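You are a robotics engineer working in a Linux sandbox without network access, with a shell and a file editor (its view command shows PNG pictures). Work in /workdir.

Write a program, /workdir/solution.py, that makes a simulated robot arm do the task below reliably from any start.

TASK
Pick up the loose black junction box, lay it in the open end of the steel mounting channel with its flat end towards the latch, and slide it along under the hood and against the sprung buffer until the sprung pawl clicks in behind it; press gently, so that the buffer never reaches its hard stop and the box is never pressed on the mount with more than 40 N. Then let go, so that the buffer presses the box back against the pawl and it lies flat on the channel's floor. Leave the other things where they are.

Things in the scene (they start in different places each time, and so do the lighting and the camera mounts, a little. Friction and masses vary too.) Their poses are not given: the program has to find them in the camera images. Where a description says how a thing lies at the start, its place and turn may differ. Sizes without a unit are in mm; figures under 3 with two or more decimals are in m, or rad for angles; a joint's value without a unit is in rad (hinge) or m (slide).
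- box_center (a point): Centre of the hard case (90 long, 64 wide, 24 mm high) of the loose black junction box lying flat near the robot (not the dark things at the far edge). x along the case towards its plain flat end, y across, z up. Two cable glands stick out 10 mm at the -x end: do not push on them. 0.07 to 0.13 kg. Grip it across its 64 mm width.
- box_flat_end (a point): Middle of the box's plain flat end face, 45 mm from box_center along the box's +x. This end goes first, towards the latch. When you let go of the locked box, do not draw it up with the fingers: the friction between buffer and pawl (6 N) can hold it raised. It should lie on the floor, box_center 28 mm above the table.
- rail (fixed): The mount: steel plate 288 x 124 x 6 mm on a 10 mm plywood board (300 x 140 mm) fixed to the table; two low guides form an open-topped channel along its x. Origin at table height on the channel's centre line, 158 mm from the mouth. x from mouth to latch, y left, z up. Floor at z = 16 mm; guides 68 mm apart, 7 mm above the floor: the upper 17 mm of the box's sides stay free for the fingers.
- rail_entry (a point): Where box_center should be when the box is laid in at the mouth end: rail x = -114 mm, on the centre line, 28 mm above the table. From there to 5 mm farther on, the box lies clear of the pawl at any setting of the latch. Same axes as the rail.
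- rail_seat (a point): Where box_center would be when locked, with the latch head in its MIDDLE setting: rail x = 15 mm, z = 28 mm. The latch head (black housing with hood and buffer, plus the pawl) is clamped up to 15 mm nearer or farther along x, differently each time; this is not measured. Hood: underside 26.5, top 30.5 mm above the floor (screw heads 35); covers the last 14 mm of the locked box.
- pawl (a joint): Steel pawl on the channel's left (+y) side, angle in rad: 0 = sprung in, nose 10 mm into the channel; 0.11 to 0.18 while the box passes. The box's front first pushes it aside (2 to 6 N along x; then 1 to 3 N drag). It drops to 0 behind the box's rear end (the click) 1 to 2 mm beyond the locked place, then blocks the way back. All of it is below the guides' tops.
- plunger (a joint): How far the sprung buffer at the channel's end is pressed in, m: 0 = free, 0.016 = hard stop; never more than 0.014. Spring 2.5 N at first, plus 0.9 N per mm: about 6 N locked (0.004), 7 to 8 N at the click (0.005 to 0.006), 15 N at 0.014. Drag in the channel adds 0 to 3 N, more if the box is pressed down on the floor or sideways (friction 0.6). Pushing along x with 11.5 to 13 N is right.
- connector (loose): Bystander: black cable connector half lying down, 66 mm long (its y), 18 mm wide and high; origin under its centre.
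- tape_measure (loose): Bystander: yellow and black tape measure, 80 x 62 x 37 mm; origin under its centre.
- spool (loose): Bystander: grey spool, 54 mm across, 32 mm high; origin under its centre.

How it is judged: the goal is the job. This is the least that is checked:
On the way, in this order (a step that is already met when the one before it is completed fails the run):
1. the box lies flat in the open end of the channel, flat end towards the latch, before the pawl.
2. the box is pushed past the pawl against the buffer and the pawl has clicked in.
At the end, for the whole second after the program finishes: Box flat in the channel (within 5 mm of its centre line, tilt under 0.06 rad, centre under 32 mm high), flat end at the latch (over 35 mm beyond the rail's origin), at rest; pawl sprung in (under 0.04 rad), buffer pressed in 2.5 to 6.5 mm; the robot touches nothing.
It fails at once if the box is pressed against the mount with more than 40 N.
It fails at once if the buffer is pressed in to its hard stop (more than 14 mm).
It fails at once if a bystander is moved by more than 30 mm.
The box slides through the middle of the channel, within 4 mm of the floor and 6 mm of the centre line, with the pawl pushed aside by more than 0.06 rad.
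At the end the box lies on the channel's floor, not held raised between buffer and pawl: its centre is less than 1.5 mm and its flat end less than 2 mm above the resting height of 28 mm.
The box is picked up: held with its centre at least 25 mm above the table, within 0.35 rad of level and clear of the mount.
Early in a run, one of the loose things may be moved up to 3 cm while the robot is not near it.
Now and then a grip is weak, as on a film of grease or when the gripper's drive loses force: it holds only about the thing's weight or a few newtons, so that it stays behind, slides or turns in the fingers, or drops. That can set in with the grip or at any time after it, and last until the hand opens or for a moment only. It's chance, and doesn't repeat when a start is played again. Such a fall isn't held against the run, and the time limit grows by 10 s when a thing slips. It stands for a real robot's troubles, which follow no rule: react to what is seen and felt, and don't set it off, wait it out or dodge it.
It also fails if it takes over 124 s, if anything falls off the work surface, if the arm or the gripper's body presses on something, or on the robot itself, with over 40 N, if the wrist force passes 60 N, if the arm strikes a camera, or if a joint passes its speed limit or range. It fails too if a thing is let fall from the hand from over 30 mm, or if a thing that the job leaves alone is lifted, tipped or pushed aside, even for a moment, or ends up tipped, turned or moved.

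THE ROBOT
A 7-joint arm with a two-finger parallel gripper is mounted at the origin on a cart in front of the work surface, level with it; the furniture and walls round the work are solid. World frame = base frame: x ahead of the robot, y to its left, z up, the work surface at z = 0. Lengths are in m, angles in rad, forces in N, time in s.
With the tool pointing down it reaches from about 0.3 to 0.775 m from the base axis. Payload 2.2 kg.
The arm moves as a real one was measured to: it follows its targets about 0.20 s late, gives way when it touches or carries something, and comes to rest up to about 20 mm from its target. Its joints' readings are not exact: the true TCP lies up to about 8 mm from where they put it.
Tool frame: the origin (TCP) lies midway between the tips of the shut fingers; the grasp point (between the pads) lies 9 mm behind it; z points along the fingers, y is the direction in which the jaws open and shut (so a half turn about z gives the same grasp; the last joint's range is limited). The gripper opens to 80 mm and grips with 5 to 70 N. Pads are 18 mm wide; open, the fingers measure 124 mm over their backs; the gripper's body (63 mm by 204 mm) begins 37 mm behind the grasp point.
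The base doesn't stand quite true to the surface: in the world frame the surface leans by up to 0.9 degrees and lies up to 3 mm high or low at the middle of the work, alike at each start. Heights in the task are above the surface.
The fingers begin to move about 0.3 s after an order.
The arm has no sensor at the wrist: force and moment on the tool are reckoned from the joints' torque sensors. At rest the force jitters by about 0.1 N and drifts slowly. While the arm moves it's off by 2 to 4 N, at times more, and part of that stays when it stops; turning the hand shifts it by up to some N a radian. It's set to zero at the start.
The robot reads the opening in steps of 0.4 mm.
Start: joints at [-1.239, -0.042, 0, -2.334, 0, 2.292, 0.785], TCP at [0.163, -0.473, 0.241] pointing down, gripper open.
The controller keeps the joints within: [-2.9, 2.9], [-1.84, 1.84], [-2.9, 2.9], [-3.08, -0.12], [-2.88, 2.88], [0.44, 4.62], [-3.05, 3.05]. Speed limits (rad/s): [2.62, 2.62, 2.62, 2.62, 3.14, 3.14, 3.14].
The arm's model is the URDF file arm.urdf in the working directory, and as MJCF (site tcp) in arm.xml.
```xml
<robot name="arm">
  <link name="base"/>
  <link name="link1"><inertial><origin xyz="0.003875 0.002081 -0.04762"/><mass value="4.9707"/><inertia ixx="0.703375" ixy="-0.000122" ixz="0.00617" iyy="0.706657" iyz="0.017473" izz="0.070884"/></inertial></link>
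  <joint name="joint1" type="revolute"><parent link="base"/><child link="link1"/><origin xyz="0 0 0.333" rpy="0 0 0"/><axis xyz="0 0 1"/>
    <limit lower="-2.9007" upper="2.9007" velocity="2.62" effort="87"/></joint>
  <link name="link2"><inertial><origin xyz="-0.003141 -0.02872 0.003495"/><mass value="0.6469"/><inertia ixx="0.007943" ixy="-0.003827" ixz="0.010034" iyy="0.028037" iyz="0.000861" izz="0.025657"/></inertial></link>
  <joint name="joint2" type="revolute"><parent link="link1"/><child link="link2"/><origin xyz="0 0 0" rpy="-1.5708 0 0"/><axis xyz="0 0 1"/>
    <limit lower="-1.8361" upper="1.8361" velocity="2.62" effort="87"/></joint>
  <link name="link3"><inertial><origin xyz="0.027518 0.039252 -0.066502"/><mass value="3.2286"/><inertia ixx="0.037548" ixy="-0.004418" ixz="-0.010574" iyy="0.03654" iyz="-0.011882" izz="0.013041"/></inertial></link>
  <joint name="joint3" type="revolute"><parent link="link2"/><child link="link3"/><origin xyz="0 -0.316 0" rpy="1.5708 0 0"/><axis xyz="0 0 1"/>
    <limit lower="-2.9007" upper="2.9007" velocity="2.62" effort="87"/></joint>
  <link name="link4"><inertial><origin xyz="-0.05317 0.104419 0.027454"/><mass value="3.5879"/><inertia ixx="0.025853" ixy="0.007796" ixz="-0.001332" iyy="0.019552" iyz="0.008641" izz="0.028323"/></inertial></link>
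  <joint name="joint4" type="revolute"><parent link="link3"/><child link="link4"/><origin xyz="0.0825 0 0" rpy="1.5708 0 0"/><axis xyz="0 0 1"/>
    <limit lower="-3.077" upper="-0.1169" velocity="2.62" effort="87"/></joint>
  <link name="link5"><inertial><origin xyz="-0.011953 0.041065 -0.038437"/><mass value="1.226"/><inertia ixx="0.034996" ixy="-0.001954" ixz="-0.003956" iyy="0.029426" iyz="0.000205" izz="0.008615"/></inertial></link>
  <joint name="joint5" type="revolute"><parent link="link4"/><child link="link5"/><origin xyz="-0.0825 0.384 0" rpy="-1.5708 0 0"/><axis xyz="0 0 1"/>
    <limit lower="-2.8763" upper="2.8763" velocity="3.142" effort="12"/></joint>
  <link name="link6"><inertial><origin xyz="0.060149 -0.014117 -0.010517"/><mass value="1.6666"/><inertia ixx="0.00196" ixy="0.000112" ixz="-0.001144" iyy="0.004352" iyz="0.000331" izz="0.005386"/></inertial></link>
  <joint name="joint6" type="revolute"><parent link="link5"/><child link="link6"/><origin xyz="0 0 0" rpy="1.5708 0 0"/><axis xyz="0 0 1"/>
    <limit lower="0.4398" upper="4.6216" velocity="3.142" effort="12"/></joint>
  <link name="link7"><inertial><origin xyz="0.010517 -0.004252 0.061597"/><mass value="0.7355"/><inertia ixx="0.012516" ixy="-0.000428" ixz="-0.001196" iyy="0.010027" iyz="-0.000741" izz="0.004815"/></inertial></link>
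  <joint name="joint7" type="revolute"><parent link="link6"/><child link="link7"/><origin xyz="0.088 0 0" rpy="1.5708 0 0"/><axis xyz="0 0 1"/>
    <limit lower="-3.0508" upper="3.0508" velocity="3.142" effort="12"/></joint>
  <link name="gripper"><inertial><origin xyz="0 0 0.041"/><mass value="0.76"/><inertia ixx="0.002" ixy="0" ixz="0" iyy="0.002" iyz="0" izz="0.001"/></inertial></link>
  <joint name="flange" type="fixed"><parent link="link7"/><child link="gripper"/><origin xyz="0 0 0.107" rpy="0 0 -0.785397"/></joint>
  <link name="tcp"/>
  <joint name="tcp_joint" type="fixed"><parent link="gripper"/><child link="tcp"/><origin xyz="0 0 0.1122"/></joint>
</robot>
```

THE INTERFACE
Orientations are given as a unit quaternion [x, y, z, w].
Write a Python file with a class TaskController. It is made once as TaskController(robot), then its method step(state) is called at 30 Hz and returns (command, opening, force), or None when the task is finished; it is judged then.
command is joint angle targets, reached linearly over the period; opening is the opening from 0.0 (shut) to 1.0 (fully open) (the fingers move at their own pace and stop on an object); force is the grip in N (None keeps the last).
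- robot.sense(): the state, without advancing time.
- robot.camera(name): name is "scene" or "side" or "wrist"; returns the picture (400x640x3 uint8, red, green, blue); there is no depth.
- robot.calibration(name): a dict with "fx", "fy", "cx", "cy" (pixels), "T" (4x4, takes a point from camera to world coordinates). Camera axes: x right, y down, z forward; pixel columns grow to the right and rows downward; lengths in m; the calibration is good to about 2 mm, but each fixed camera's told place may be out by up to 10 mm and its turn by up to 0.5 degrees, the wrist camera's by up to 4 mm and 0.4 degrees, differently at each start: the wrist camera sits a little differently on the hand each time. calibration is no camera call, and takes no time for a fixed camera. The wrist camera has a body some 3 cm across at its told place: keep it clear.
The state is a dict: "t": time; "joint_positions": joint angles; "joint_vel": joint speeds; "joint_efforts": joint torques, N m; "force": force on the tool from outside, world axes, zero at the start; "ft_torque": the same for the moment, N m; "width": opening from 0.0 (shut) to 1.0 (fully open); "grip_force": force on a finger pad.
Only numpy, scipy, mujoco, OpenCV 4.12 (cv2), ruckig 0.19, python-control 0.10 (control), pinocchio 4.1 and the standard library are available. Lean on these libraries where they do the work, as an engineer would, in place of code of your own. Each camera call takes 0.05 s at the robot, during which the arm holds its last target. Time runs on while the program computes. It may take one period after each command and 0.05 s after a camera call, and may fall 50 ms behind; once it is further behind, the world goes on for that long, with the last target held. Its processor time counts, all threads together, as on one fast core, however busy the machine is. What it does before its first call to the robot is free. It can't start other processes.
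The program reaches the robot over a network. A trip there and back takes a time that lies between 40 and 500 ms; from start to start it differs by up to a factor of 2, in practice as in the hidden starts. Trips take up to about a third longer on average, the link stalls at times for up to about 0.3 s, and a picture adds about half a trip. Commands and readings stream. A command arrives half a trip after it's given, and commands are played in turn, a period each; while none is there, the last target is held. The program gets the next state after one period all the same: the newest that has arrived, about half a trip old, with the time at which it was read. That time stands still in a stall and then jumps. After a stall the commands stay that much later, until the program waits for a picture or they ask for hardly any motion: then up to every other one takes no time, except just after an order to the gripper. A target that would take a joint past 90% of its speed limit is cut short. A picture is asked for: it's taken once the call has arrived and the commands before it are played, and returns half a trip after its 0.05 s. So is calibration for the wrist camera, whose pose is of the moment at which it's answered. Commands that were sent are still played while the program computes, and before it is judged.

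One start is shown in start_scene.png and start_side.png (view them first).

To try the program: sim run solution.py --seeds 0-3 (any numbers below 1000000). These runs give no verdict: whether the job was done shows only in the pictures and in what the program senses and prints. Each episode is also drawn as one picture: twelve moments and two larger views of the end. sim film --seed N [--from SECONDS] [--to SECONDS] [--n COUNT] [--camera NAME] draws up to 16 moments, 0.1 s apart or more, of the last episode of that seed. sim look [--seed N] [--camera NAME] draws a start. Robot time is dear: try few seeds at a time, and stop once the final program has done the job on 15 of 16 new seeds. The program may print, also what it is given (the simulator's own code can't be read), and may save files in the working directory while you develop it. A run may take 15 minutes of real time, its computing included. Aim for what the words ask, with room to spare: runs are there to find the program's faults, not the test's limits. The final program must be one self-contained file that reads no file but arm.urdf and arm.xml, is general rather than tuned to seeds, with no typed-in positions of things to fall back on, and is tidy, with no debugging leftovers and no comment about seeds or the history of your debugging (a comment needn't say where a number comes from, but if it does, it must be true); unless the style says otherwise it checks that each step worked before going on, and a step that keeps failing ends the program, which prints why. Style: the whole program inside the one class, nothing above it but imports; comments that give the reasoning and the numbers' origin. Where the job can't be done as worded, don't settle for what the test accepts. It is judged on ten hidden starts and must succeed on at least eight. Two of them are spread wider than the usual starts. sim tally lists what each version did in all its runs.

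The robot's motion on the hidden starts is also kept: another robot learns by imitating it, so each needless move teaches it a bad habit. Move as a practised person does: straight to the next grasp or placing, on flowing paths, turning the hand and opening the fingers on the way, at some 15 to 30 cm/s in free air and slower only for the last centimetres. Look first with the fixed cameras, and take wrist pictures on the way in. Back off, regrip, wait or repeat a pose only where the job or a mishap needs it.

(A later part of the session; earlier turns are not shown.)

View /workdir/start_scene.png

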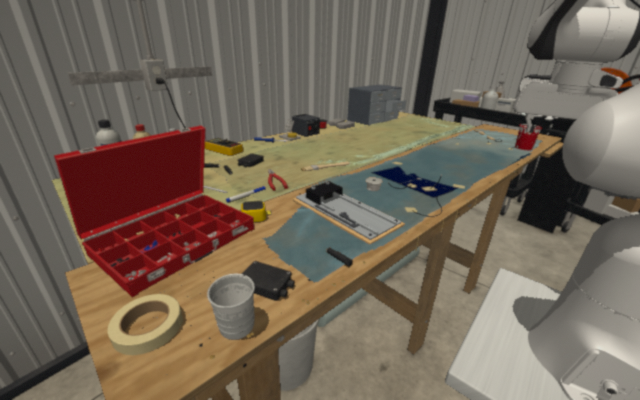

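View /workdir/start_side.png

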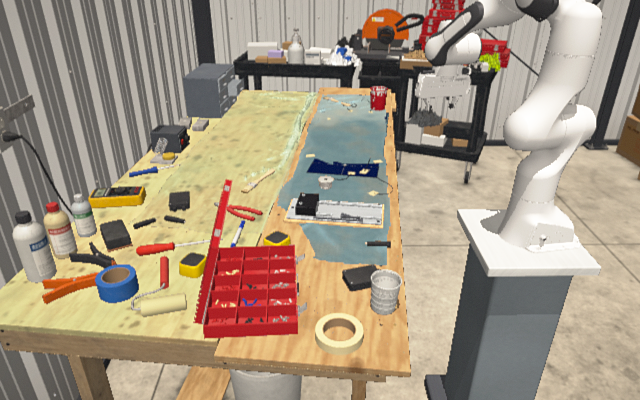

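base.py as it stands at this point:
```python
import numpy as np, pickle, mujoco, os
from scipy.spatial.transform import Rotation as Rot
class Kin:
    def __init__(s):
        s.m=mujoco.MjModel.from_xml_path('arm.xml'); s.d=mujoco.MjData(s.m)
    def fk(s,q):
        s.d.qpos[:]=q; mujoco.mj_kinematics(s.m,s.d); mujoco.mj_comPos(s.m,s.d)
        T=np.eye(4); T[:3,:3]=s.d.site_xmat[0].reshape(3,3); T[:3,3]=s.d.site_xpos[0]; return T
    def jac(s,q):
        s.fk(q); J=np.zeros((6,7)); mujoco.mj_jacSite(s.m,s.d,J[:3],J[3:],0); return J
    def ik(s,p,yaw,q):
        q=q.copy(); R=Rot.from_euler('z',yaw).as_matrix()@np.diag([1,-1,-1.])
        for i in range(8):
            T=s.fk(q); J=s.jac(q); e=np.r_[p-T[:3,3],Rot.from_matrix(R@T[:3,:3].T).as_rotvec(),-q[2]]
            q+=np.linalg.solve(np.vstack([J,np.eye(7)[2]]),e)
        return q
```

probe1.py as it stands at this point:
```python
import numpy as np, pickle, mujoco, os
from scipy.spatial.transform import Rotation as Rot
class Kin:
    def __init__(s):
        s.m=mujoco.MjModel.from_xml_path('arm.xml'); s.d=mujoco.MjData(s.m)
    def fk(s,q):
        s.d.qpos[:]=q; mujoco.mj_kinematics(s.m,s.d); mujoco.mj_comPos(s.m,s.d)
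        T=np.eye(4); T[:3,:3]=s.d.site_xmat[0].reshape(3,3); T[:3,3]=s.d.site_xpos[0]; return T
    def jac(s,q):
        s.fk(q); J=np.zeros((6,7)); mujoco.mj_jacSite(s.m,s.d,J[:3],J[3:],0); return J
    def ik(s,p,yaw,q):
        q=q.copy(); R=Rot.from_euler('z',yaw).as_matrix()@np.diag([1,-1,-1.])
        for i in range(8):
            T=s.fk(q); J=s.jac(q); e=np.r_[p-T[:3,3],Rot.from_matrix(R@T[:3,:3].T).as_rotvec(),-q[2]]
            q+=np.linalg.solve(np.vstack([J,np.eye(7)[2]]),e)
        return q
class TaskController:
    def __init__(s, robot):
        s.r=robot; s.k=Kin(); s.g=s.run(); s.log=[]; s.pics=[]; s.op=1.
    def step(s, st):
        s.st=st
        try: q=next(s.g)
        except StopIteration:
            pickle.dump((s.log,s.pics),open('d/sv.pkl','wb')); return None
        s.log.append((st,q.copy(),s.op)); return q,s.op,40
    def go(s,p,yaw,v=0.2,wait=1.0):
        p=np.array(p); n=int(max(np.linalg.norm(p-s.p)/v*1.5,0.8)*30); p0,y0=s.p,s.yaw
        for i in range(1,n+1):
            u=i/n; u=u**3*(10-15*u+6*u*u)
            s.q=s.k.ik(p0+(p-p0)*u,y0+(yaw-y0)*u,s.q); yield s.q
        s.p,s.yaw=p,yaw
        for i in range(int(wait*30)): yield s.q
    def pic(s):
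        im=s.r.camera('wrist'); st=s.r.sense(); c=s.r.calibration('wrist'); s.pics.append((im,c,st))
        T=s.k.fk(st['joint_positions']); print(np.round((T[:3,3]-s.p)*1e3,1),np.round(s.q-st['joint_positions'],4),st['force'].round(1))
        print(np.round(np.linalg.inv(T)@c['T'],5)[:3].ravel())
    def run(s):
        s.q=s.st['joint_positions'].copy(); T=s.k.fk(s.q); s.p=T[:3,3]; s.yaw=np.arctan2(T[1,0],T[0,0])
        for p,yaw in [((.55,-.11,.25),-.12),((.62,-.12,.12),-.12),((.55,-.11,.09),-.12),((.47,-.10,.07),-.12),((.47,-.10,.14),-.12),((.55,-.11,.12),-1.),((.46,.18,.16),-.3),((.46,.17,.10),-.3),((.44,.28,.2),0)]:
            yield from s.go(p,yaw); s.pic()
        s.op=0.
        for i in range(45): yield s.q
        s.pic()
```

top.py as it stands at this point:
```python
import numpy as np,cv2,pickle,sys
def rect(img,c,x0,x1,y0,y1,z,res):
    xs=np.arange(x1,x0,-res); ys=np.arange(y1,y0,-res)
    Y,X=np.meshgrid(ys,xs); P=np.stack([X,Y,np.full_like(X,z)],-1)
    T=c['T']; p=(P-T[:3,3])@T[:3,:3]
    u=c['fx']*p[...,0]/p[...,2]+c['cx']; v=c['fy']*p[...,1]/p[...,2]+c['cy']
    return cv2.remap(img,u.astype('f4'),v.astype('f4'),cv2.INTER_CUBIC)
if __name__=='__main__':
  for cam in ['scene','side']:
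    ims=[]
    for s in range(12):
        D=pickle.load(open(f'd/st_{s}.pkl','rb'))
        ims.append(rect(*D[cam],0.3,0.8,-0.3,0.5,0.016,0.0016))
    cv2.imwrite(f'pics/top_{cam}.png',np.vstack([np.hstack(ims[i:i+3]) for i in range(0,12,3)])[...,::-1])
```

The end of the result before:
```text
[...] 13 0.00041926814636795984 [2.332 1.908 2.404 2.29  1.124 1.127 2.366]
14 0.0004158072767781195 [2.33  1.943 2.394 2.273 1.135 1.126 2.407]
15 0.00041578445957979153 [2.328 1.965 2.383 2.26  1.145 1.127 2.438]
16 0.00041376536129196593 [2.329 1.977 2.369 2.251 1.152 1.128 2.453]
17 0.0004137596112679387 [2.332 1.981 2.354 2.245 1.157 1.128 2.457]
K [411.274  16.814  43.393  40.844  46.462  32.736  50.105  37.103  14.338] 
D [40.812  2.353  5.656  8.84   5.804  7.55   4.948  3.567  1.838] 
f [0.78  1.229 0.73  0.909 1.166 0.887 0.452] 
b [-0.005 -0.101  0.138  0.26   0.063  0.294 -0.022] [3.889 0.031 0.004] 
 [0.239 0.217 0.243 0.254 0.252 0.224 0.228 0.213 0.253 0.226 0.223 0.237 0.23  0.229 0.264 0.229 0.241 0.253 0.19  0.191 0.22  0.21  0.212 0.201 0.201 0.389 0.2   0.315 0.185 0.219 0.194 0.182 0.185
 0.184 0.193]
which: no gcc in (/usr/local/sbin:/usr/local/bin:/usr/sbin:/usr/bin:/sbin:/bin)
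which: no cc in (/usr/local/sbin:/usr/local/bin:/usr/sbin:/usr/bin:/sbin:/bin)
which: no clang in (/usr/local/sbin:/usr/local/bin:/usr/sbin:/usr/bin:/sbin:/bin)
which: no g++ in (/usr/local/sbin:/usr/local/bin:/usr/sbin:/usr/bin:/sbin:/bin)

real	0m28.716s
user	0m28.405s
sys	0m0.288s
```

```bash
cd /workdir; sed -e 's/pr\[34\]=.1/pr[34]=.1; pr[:9]=10/' a4.py > a5.py; OMP_NUM_THREADS=1 python a5.py | tail -8
```

View /workdir/pics/p.png

```text
16 0.0005502988515290186 [3.499 1.978 3.141 2.431 1.282 1.531 2.615]
17 0.0005462290605585673 [3.445 1.951 3.12  2.419 1.261 1.531 2.601]
K [400.  15.  40.  30.  50.  25.  35.  25.  10.] 
D [44.908  2.363  5.853  6.642  6.426  6.263  3.773  2.441  1.282] 
f [0.761 1.039 0.736 0.735 0.843 0.639 0.35 ] 
b [ 0.003  0.086  0.149  0.146  0.048  0.264 -0.015] [ 4.172  0.005 -0.001] 
 [0.266 0.249 0.277 0.284 0.279 0.268 0.259 0.241 0.29  0.25  0.252 0.259 0.266 0.259 0.286 0.261 0.272 0.281 0.216 0.221 0.258 0.236 0.239 0.259 0.229 0.415 0.228 0.341 0.215 0.324 0.227 0.218 0.218
 0.217 0.225]
```

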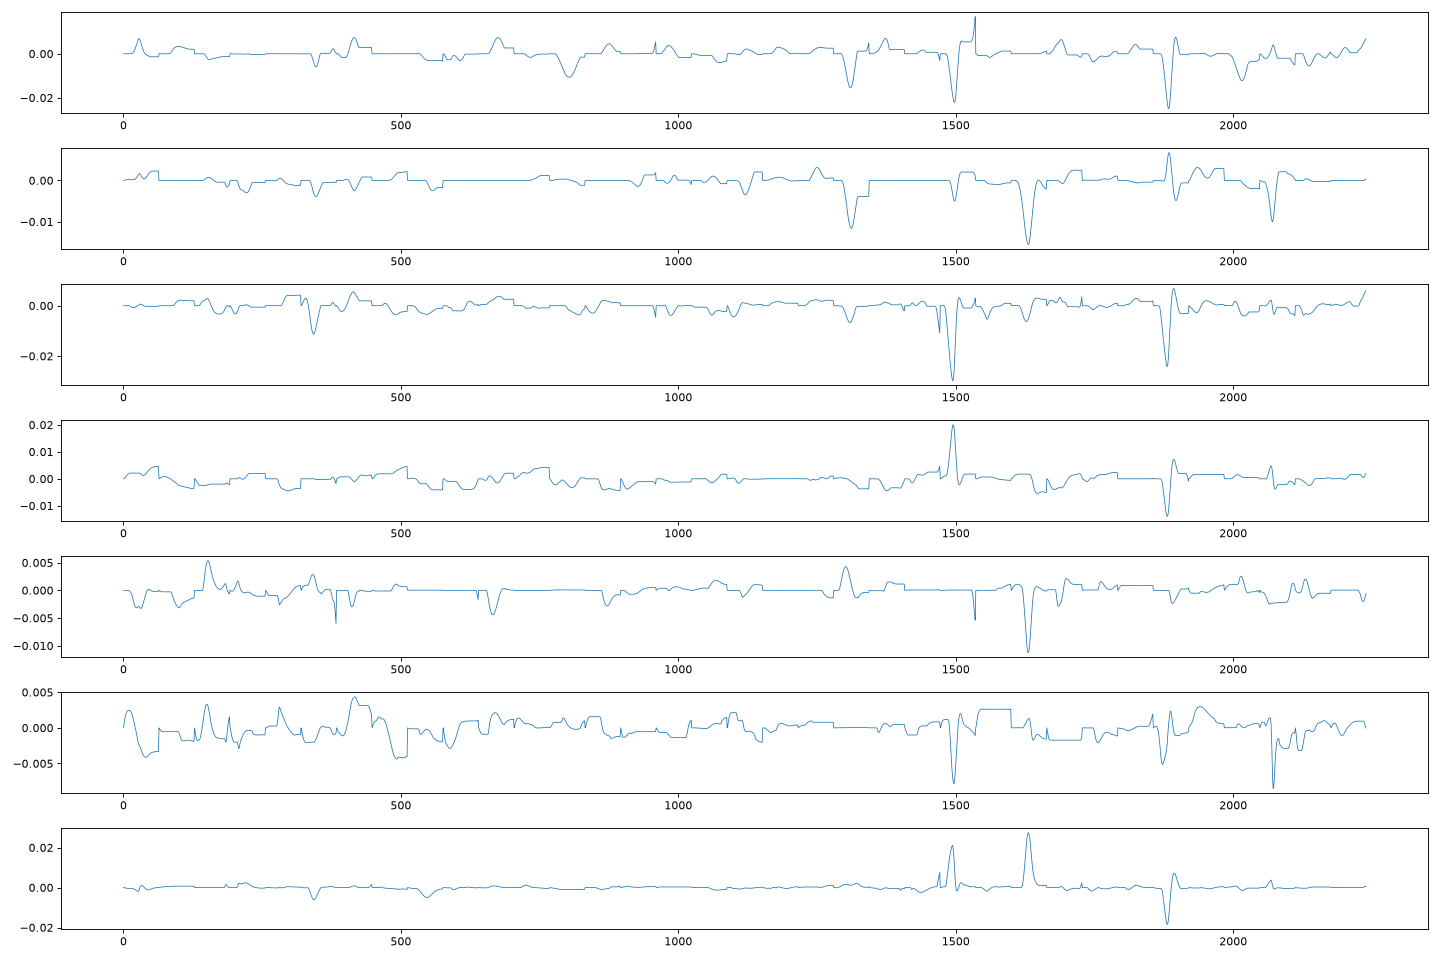

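```bash
cd /workdir; python - <<'E'
s=open('probe1.py').read()
i=s.index("        for p,yaw in [(")
s=s[:i]+'''        for p,yaw in [((.52,-.08,.2),-.12),((.53,.20,.20),0.),((.40,.31,.2),0.),((.443,.33,.14),0.)]:
            yield from s.go(p,yaw); s.pic()
        s.op=0.
        yield from s.go((.443,.285,.13),0.)
        f0=s.st['force'].copy()
        for i in range(150):
            s.p=s.p-[0,0,.0005]; s.q=s.k.ik(s.p,0.,s.q); yield s.q
            f=s.st['force']-f0
            if i%6==0: print(s.p.round(3),s.k.fk(s.st['joint_positions'])[:3,3].round(4),f.round(1))
            if np.linalg.norm(f)>7: break
        s.pic()
'''
open('probe3.py','w').write(s.replace("        print(np.round(np.linalg.inv(T)@c['T'],5)[:3].ravel())\n",""))
E
sim run probe3.py --seeds 7; cp d/sv.pkl d/sv7.pkl; python -c "
import pickle,numpy as np,cv2
L,P=pickle.load(open('d/sv7.pkl','rb')); P.append(P[-1])
cv2.imwrite('pics/a.png',np.vstack([np.hstack([p[0] for p in P[i:i+2]]) for i in range(0,6,2)])[...,::-1])
ims=[pickle.load(open(f'd/st_{s}.pkl','rb'))['wrist'][0][270:,120:600] for s in range(8)]
cv2.imwrite('pics/b.png',cv2.resize(np.vstack([np.hstack(ims[i:i+2]) for i in range(0,8,2)])[...,::-1],None,fx=1.8,fy=1.8,interpolation=cv2.INTER_CUBIC))"
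```

View /workdir/pics/a.png

View /workdir/pics/b.png

```text
seed 7: ran (22.02 s)
  peaks (forces smoothed over 0.04 s; joint_speed as a share of its limit): {'wrist_N': 7.52, 'joint_speed': 0.21}
  printed:
    [-7.   0.3 -4.5] [ 0.0064  0.0076 -0.0048  0.0226 -0.     -0.0091 -0.0143] [-2.2  0.9  0.8]
    [-4.8 -3.5 -5.3] [ 0.0079  0.0076 -0.0048  0.0278 -0.     -0.0237  0.016 ] [-2.3 -0.6 -0.8]
    [ 0.7 -0.  -7.5] [ 0.0056 -0.027  -0.0047 -0.0194 -0.      0.0202  0.0146] [-0.  -0.4 -0.2]
    [-7.2 -3.4 -4.1] [-0.0035  0.0041  0.0006  0.0148 -0.      0.0071 -0.0045] [-2.1  0.3 -1.1]
    [0.443 0.285 0.13 ] [0.4436 0.2856 0.1216] [-0.2  0.2  0.2]
    [0.443 0.285 0.126] [0.4436 0.2856 0.1216] [ 0.2 -0.2 -0.1]
    [0.443 0.285 0.124] [0.4436 0.2856 0.1216] [ 0.2 -0.4 -0.1]
    [0.443 0.285 0.12 ] [0.4431 0.2853 0.1208] [ 0.1 -0.   1.6]
    [0.443 0.285 0.118] [0.4423 0.2848 0.1198] [-0.  -0.6  0.4]
    [0.443 0.285 0.114] [0.4413 0.2841 0.1184] [ 0.6 -0.6  0.3]
    [0.443 0.285 0.111] [0.4406 0.2837 0.1173] [-0.3  1.3  1.1]
    [0.443 0.285 0.108] [0.4402 0.2834 0.1149] [-0.2 -0.1  1.2]
    [0.443 0.285 0.105] [0.4401 0.2833 0.1123] [0.9 0.1 1.3]
    [0.443 0.285 0.102] [0.44   0.2833 0.1087] [-0.4  0.3  0.5]
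    [0.443 0.285 0.099] [0.44   0.2833 0.1061] [-1.2 -0.6  2. ]
    [0.443 0.285 0.096] [0.44   0.2832 0.1027] [-1.2 -0.9  1.5]
    [0.443 0.285 0.093] [0.4399 0.2832 0.0997] [ 0.4 -1.4  0.6]
    [0.443 0.285 0.09 ] [0.4398 0.2832 0.0966] [0.6 0.5 1. ]
    [0.443 0.285 0.087] [0.4398 0.2831 0.0939] [-0.2  0.2  0.3]
    [0.443 0.285 0.084] [0.4397 0.283  0.0908] [-0.4 -0.3  1.1]
    [-3.3 -2.   6.3] [-0.0025  0.0182  0.0021 -0.0003 -0.      0.0386 -0.0156] [-4.3 -0.2  7.2]
seed 7 drawn, picture: /workdir/pics/film_18_7.png
1 run
```

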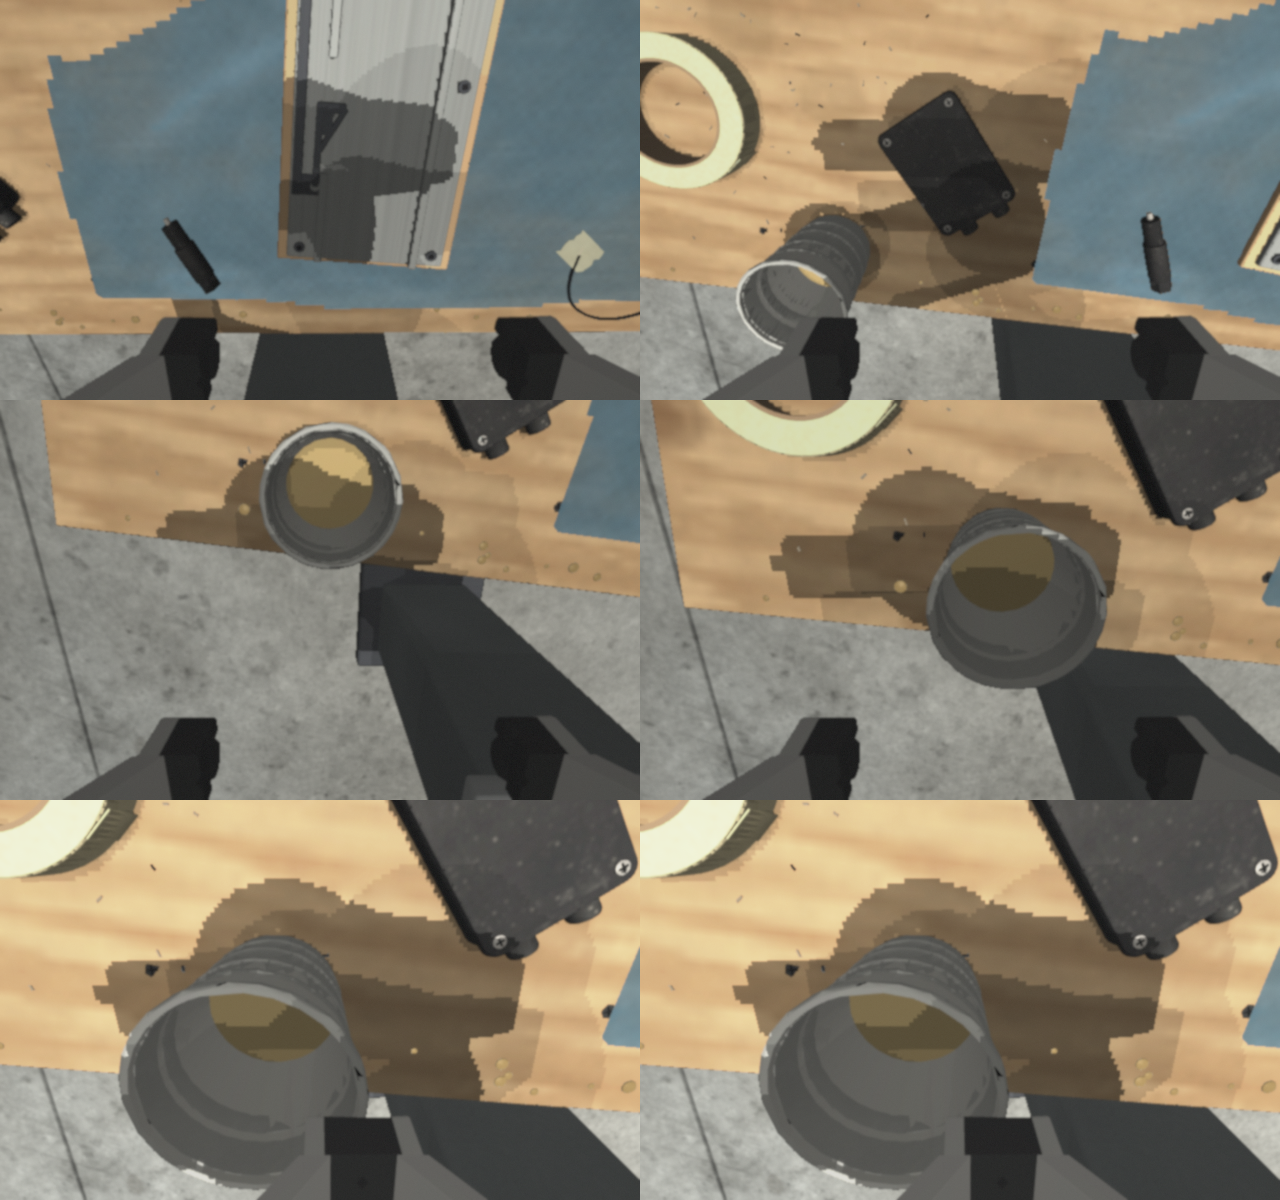

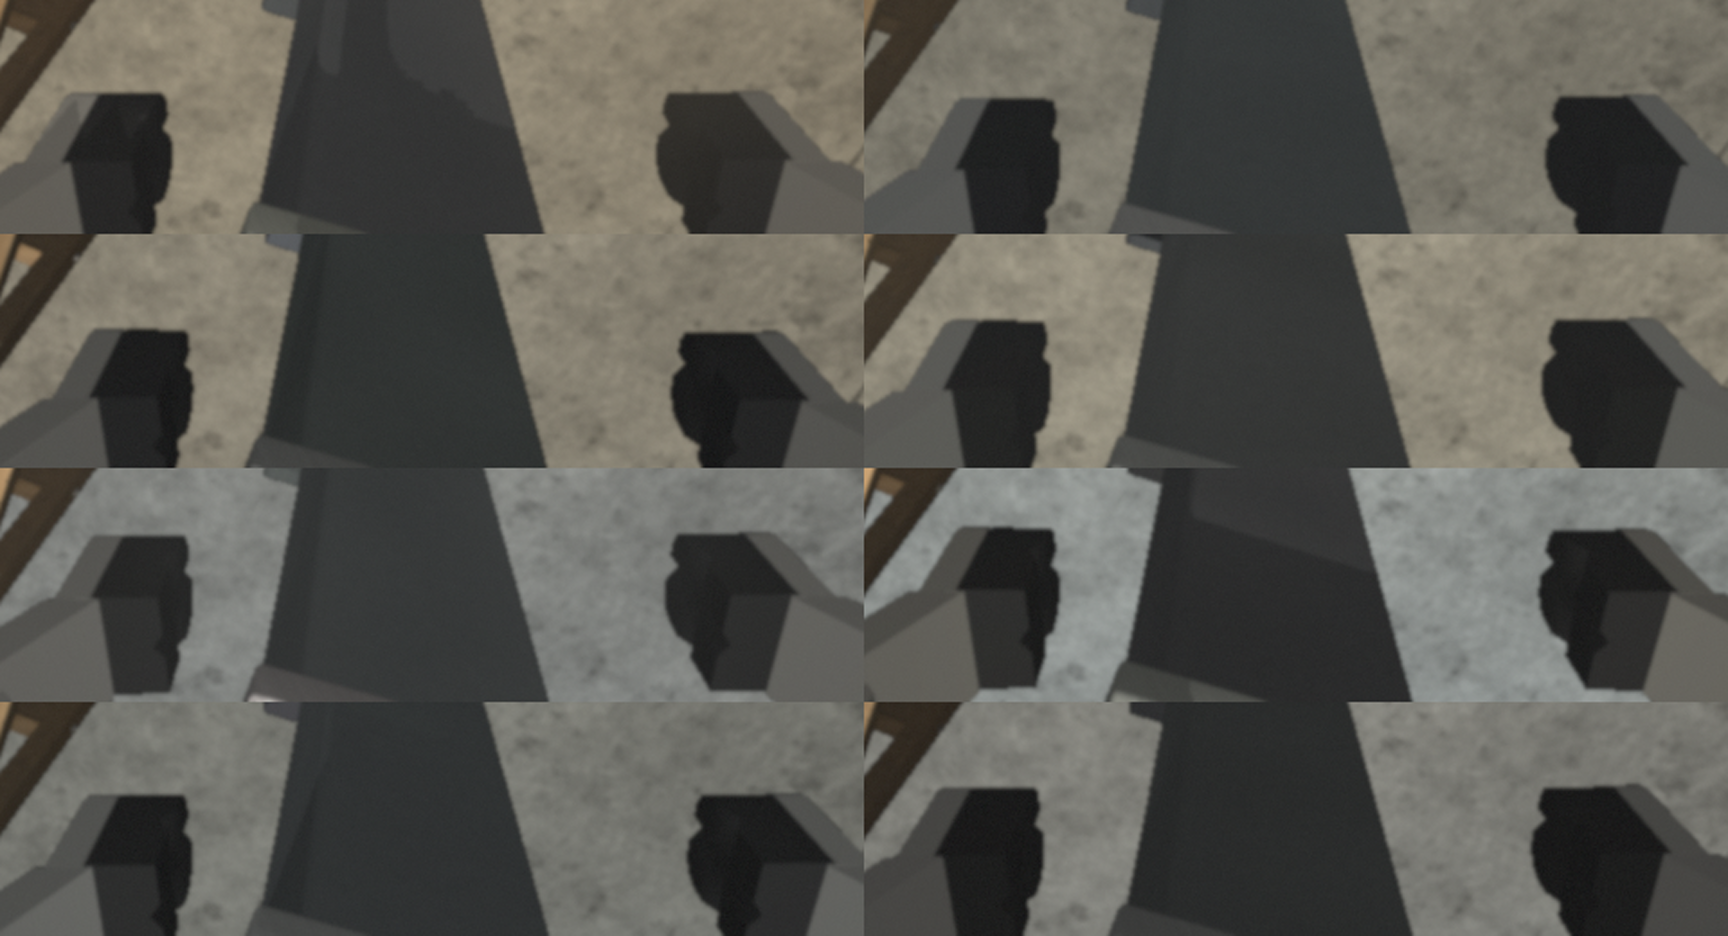

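```bash
cd /workdir; cat > fing.py <<'E'
from base import *
import cv2
from scipy.ndimage import map_coordinates as mc
np.set_printoptions(precision=2,suppress=True,linewidth=200)
def feat(im):
    g=cv2.GaussianBlur(im.astype('f4').mean(2),(0,0),.7); out=[]
    for u0,u1,sg in [(150,250,1),(470,580,-1)]:
        w=g[285:385,u0:u1][:,::sg]; lvl=(np.percentile(w,10)+np.median(w[:10]))/2
        n,lab,stt,_=cv2.connectedComponentsWithStats(cv2.morphologyEx((w<lvl).astype('u1'),cv2.MORPH_OPEN,np.ones((5,5)))); b=1+stt[1:,4].argmax()
        x,y,ww,h,_=stt[b]; cols=[]
        for r in range(y+22,y+50):
            c=np.nonzero(lab[r]==b)[0].max(); d=np.clip(np.diff(w[r,c-3:c+5]),0,None)**2; cols.append(c-2.5+(d*np.arange(7)).sum()/d.sum())
        c=np.sort(cols)[-8:].mean(); d=np.clip(-np.diff(w[y-4:y+5,int(c)-30:int(c)-12].mean(1)),0,None)**2
        out.append((u0+c if sg>0 else u1-1-c,285+y-3.5+(d*np.arange(8)).sum()/d.sum()))
    return np.array(out)
def pos(im):
    F=feat(im); Z=382.0014*80/(F[1,0]-F[0,0]); m=F.mean(0); return np.array([(m[0]-317.711)*Z/382,(m[1]-201.815)*Z/382,Z])
if __name__=='__main__':
    A=[]
    for s in range(14):
        im=pickle.load(open(f'd/st_{s}.pkl','rb'))['wrist'][0]; A.append(pos(im)); print(s,feat(im).ravel(),A[-1])
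    print(np.mean(A,0),np.std(A,0))
    X=np.array([[0,-.93783,-.34709,76.52],[1,0,0,-10.78],[0,-.34709,.93783,-91.53]]); print(X@np.r_[np.mean(A,0),1])
    print(pos(pickle.load(open('d/sv5.pkl','rb'))[1][1][0]))
E
python fing.py
```

```text
0 [215.23 321.26 484.09 321.17] [  9.51  35.53 113.66]
1 [228.29 324.23 498.13 323.23] [ 13.49  36.14 113.25]
2 [226.79 322.58 492.37 324.33] [ 12.61  36.64 115.07]
3 [223.24 317.65 496.15 317.27] [ 12.31  33.9  111.98]
4 [226.27 307.25 489.07 306.28] [ 12.17  31.95 116.29]
5 [228.19 303.12 494.57 304.36] [ 13.11  30.61 114.72]
6 [226.25 321.3  501.35 321.29] [ 13.4   34.75 111.09]
7 [219.18 317.34 490.28 317.35] [ 10.92  34.09 112.72]
8 [218.26 319.33 488.7  321.28] [ 10.58  35.05 113.  ]
9 [228.33 317.37 499.47 318.2 ] [ 13.63  34.22 112.71]
10 [218.25 319.08 481.19 318.2 ] [  9.74  35.54 116.22]
11 [229.25 321.53 493.01 323.3 ] [ 13.17  36.58 115.86]
12 [221.18 316.26 496.16 316.32] [ 11.92  33.3  111.13]
13 [229.3  319.22 502.12 320.2 ] [ 14.08  34.57 112.02]
[ 12.19  34.49 113.55] [1.42 1.64 1.74]
[4.76 1.41 2.99]
[ 13.07  30.59 114.65]
```

```bash
cd /workdir; cat > g1.py <<'E'
from fing import *
for fn,a,b in [('d/sv5.pkl',8,9),('d/sv7.pkl',2,4)]:
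    P=pickle.load(open(fn,'rb'))[1]
    for i in (a,b):
        im=P[i][0].astype('f4').mean(2); v0=303 if a==8 else 317
        print(P[i][2]['width'])
        for r in (v0+3,v0+6):
            d=np.diff(im[r]); pk=[u for u in range(130,600) if abs(d[u])>4 and abs(d[u])>=abs(d[u-1]) and abs(d[u])>abs(d[u+1])]
            print(fn,i,r,[(round(float(u+.5+.5*(d[u-1]-d[u+1])/(d[u-1]-2*d[u]+d[u+1])),1),int(d[u])) for u in pk])
P=pickle.load(open('d/sv5.pkl','rb'))[1]
cv2.imwrite('pics/a.png',cv2.resize(np.vstack([P[i][0][285:,140:600] for i in (3,8,9)])[...,::-1],None,fx=3,fy=3,interpolation=cv2.INTER_CUBIC))
E
python g1.py
```

View /workdir/pics/a.png

```text
0.9977142857142857
d/sv5.pkl 8 306 [(147.7, 4), (169.3, -19), (187.4, -17), (193.5, 4), (225.0, 43), (246.9, 4), (254.5, -5), (276.5, 4), (352.3, -6), (369.6, 4), (376.0, -6), (389.2, -43), (500.0, -5), (501.4, -9), (532.5, -4), (542.3, 16), (560.3, -9), (566.0, 32)]
d/sv5.pkl 8 309 [(141.6, 5), (167.6, -22), (185.7, -17), (221.4, -6), (225.1, 48), (350.6, -5), (352.2, -4), (355.5, 4), (360.0, -4), (364.4, -4), (368.9, 6), (372.5, 4), (390.2, -43), (498.6, -7), (500.2, -6), (544.6, 16), (562.8, -9), (568.7, 30)]
0.004819875776397515
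d/sv5.pkl 9 306 [(164.5, -5), (172.7, -7), (178.2, 7), (201.5, -5), (247.5, 5), (253.5, -5), (255.3, -4), (266.8, -4), (268.2, -4), (314.0, -34), (331.4, -19), (345.5, 4), (363.4, 4), (398.1, 16), (416.5, -15), (565.7, 33)]
d/sv5.pkl 9 309 [(142.2, 4), (144.7, -5), (166.4, -8), (178.0, 6), (211.0, 4), (226.5, -5), (313.9, -34), (331.4, -19), (399.3, 18), (417.7, -13), (568.7, 31), (591.5, -4)]
0.9977142857142857
d/sv7.pkl 2 320 [(159.5, -21), (177.6, -15), (215.9, 37), (291.4, -4), (295.1, 8), (395.1, 4), (401.4, -35), (495.5, -7), (498.2, -5), (528.6, -5), (538.8, 13), (557.4, -8)]
d/sv7.pkl 2 323 [(134.5, -4), (158.0, -20), (176.2, -15), (179.5, -4), (216.0, 40), (248.4, -5), (269.5, 5), (292.4, -5), (354.5, 5), (402.3, -33), (495.0, -5), (541.3, 12), (561.2, -7)]
0.004819875776397515
d/sv7.pkl 4 320 [(131.0, -25), (146.9, -8), (149.6, 6), (268.7, 6), (323.6, -21), (358.5, -4), (391.6, 22), (410.3, -12), (579.7, 32)]
d/sv7.pkl 4 323 [(132.7, -28), (147.9, -7), (269.6, 5), (274.5, -5), (323.6, -20), (351.5, -4), (392.7, 20), (411.6, -13), (582.7, 31), (589.5, 4)]
```

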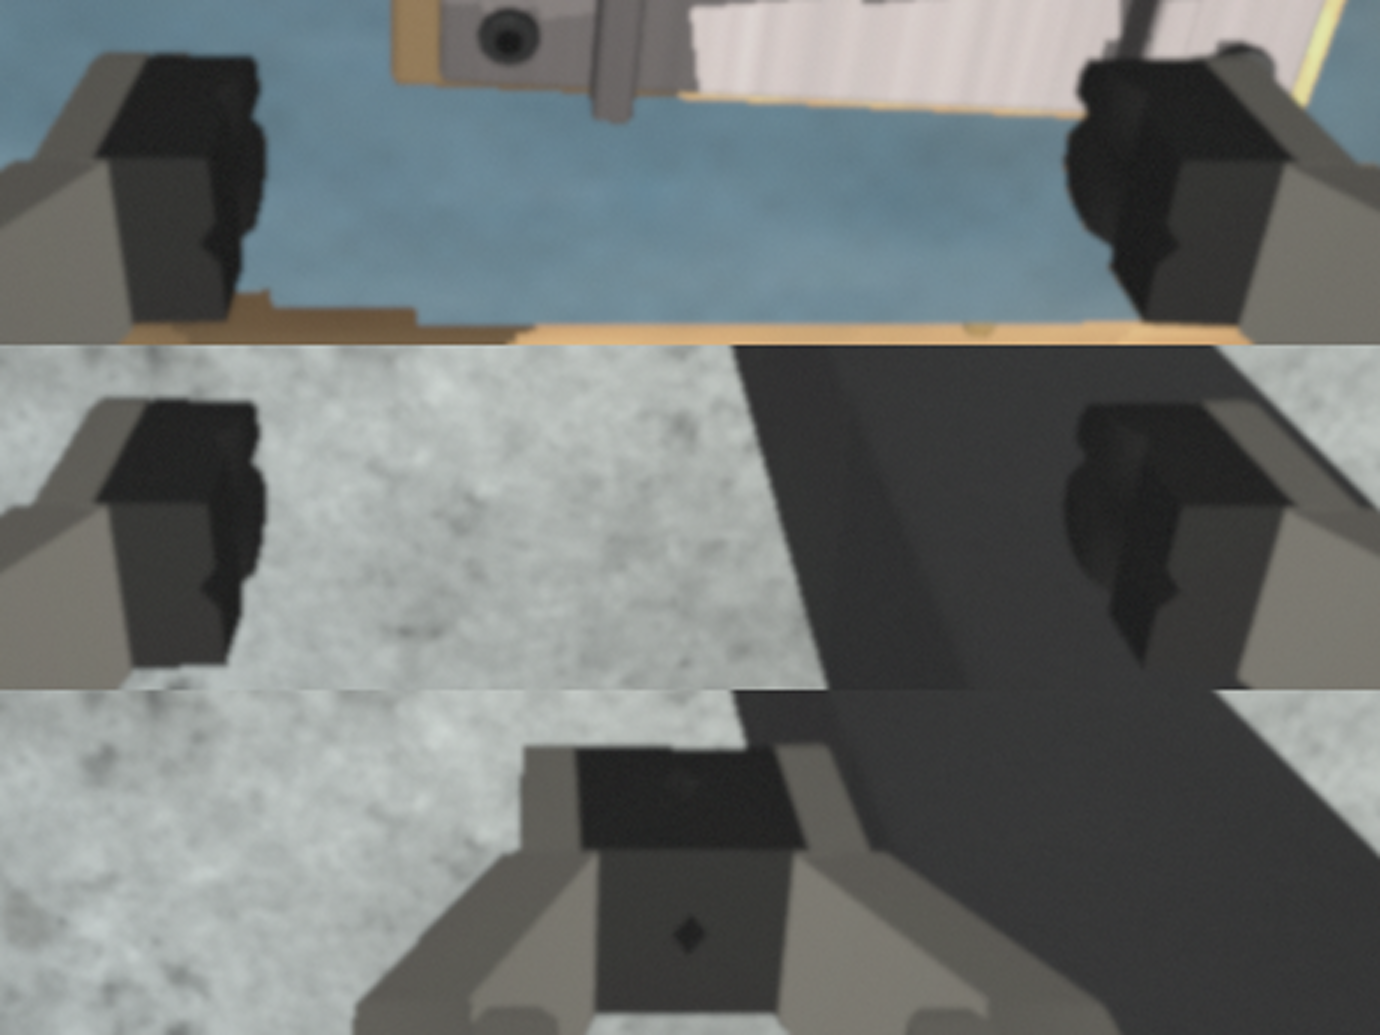

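```bash
cd /workdir; cat > g2.py <<'E'
from fing import *
k=Kin()
def pose(x,y,z,yaw):
    T=np.eye(4); T[:3,:3]=Rot.from_euler('z',yaw).as_matrix(); T[:3,3]=x,y,z; return T
def rect(img,c,Tc,To,x0,x1,y0,y1,z,res):
    xs=np.arange(x0,x1,res); ys=np.arange(y1,y0,-res)
    X,Y=np.meshgrid(xs,ys); P=np.stack([X,Y,np.full_like(X,z)],-1)
    T=np.linalg.inv(Tc)@To; p=P@T[:3,:3].T+T[:3,3]
    u=c['fx']*p[...,0]/p[...,2]+c['cx']; v=c['fy']*p[...,1]/p[...,2]+c['cy']
    im=cv2.remap(img,u.astype('f4'),v.astype('f4'),cv2.INTER_CUBIC)
    for x in np.arange(np.ceil(x0*100),x1*100): 
        u=int(round((x/100-x0)/res)); cv2.line(im,(u,0),(u,8),(255,0,0)); 
        if x%2==0: cv2.putText(im,'%d'%(x*10),(u-10,20),0,.35,(255,0,0))
    for y in np.arange(np.ceil(y0*100),y1*100):
        v=int(round((y1-y/100)/res)); cv2.line(im,(0,v),(8,v),(255,0,0)); cv2.putText(im,'%d'%(y*10),(10,v+3),0,.35,(255,0,0))
    return im
if __name__=='__main__':
    P=pickle.load(open('d/sv5.pkl','rb'))[1]
    X=np.array([[0,-.93783,-.34709,76.52],[1,0,0,-10.78],[0,-.34709,.93783,-91.53],[0,0,0,1e3]]); X[:,3]/=1e3
    X[:3,3]=np.array([.009,0,0])-X[:3,:3]@[.013,.0285,.1069]; print(X[:3,3]*1e3)
    ims=[rect(P[i][0],P[i][1],k.fk(P[i][2]['joint_positions'])@X,pose(.595,-.135,0,-.13),-.18,.15,-.085,.085,.016,.0004) for i in range(6)]
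    cv2.imwrite('pics/a.png',np.vstack([np.hstack(ims[i:i+2]) for i in (0,2,4)])[...,::-1])
E
python g2.py
```

View /workdir/pics/a.png

```text
[ 72.83 -13.   -90.36]
```

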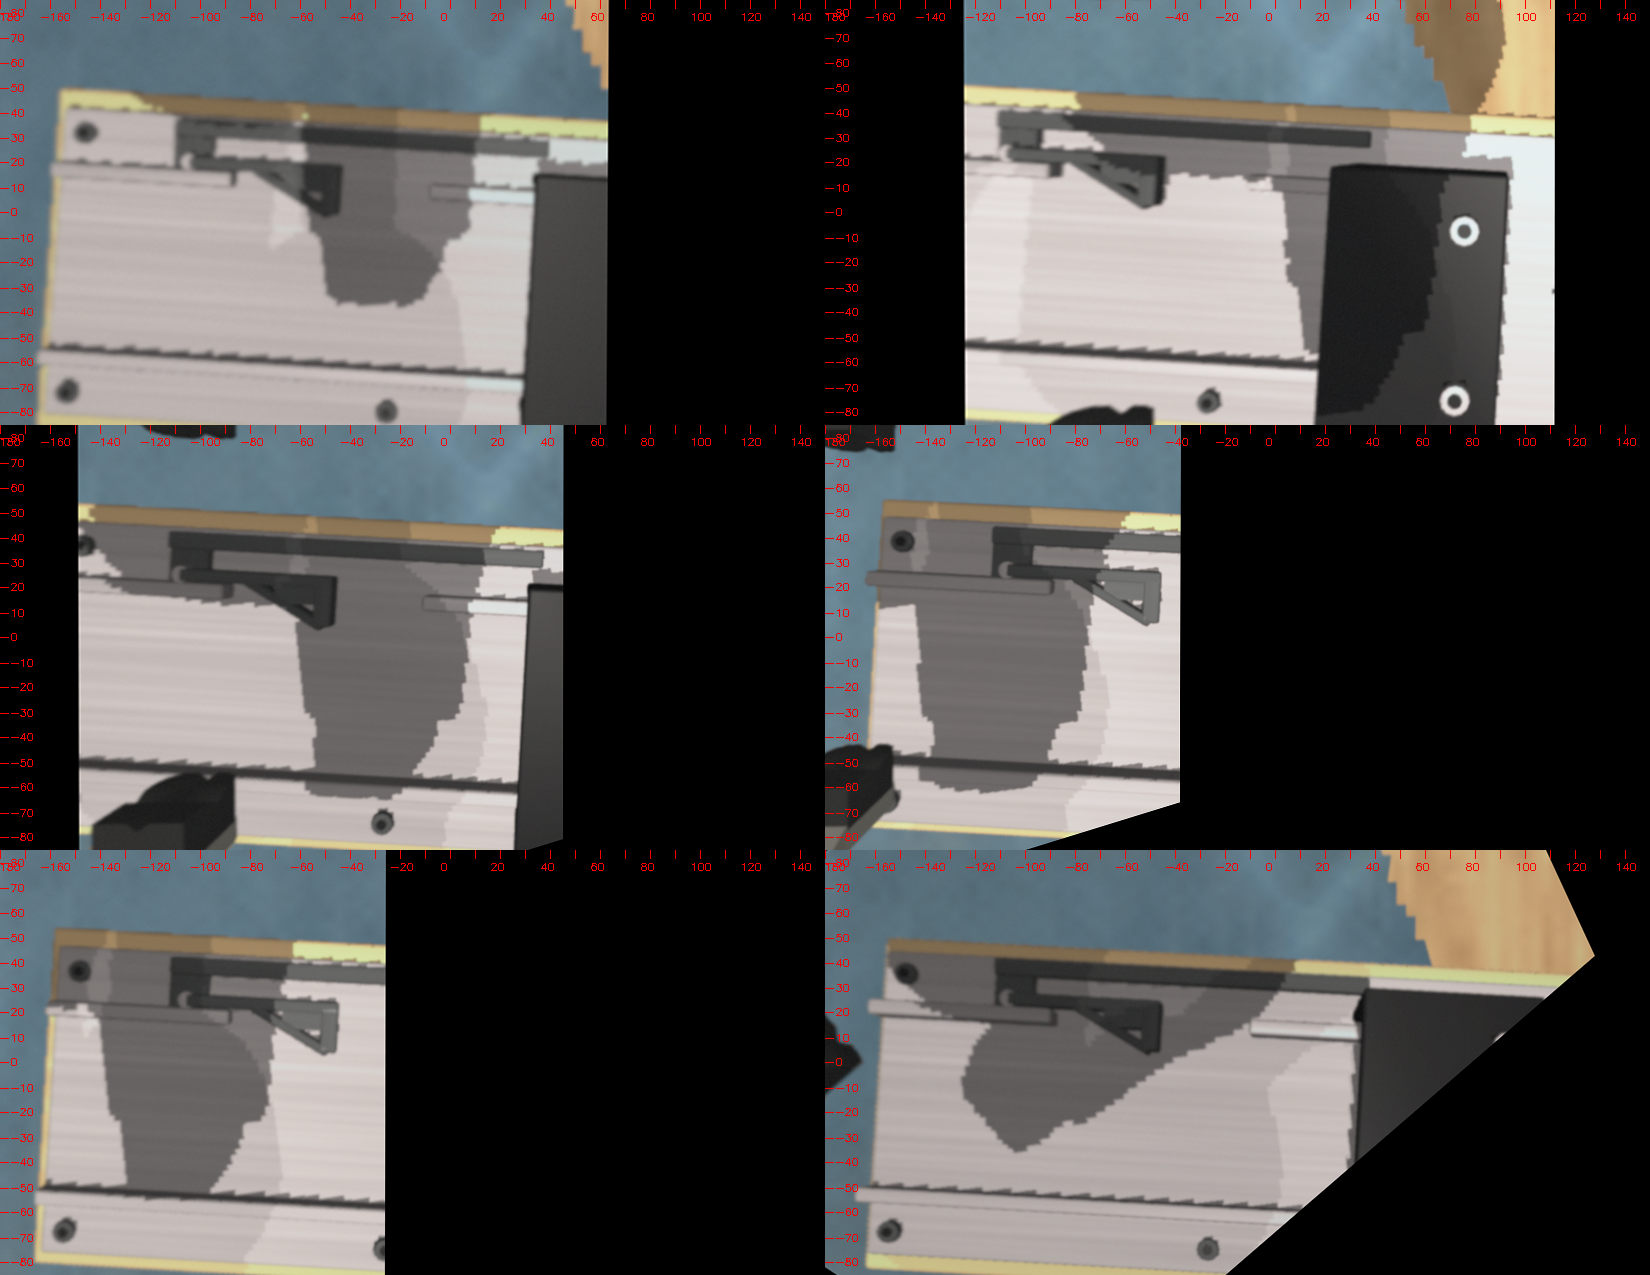

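```bash
cd /workdir; time (seq 100 179 | xargs -P4 -I{} sim look --seed {} >/dev/null); cat > g3.py <<'E'
import numpy as np,cv2,pickle
from top import rect
D=pickle.load(open('d/st_0.pkl','rb')); ref,c=D['scene']
sift=cv2.SIFT_create(contrastThreshold=.015); m=np.zeros((400,640),'u1'); cv2.fillPoly(m,[np.array([[60,180],[300,110],[540,130],[450,215],[150,395],[100,395]])],255)
k0,d0=sift.detectAndCompute(ref,m); ims=[]
for s in range(100,180):
    im=cv2.imread(f'pics/look_{s}.png')[...,::-1].copy(); k,d=sift.detectAndCompute(im,None)
    M=[a for a,b in cv2.BFMatcher().knnMatch(d0,d,k=2) if a.distance<.8*b.distance]
    H,_=cv2.findHomography(np.float32([k[a.trainIdx].pt for a in M]),np.float32([k0[a.queryIdx].pt for a in M]),cv2.RANSAC,2)
    r=rect(cv2.warpPerspective(im,H,(640,400)),c,.37,.66,.0,.36,.02,.002); cv2.putText(r,str(s),(2,12),0,.4,(255,255,255)); ims.append(r)
cv2.imwrite('pics/a.png',np.vstack([np.hstack(ims[i:i+10]) for i in range(0,80,10)])[...,::-1])
E
python g3.py
```

View /workdir/pics/a.png

```text

real	3m26.529s
user	0m5.038s
sys	0m1.278s
[ WARN:0@0.164] global loadsave.cpp:275 findDecoder imread_('pics/look_100.png'): can't open/read file: check file path/integrity
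Traceback (most recent call last):
  File "/workdir/g3.py", line 7, in <module>
    im=cv2.imread(f'pics/look_{s}.png')[...,::-1].copy(); k,d=sift.detectAndCompute(im,None)
       ~~~~~~~~~~~~~~~~~~~~~~~~~~~~~~~~^^^^^^^^^^
TypeError: 'NoneType' object is not subscriptable
```

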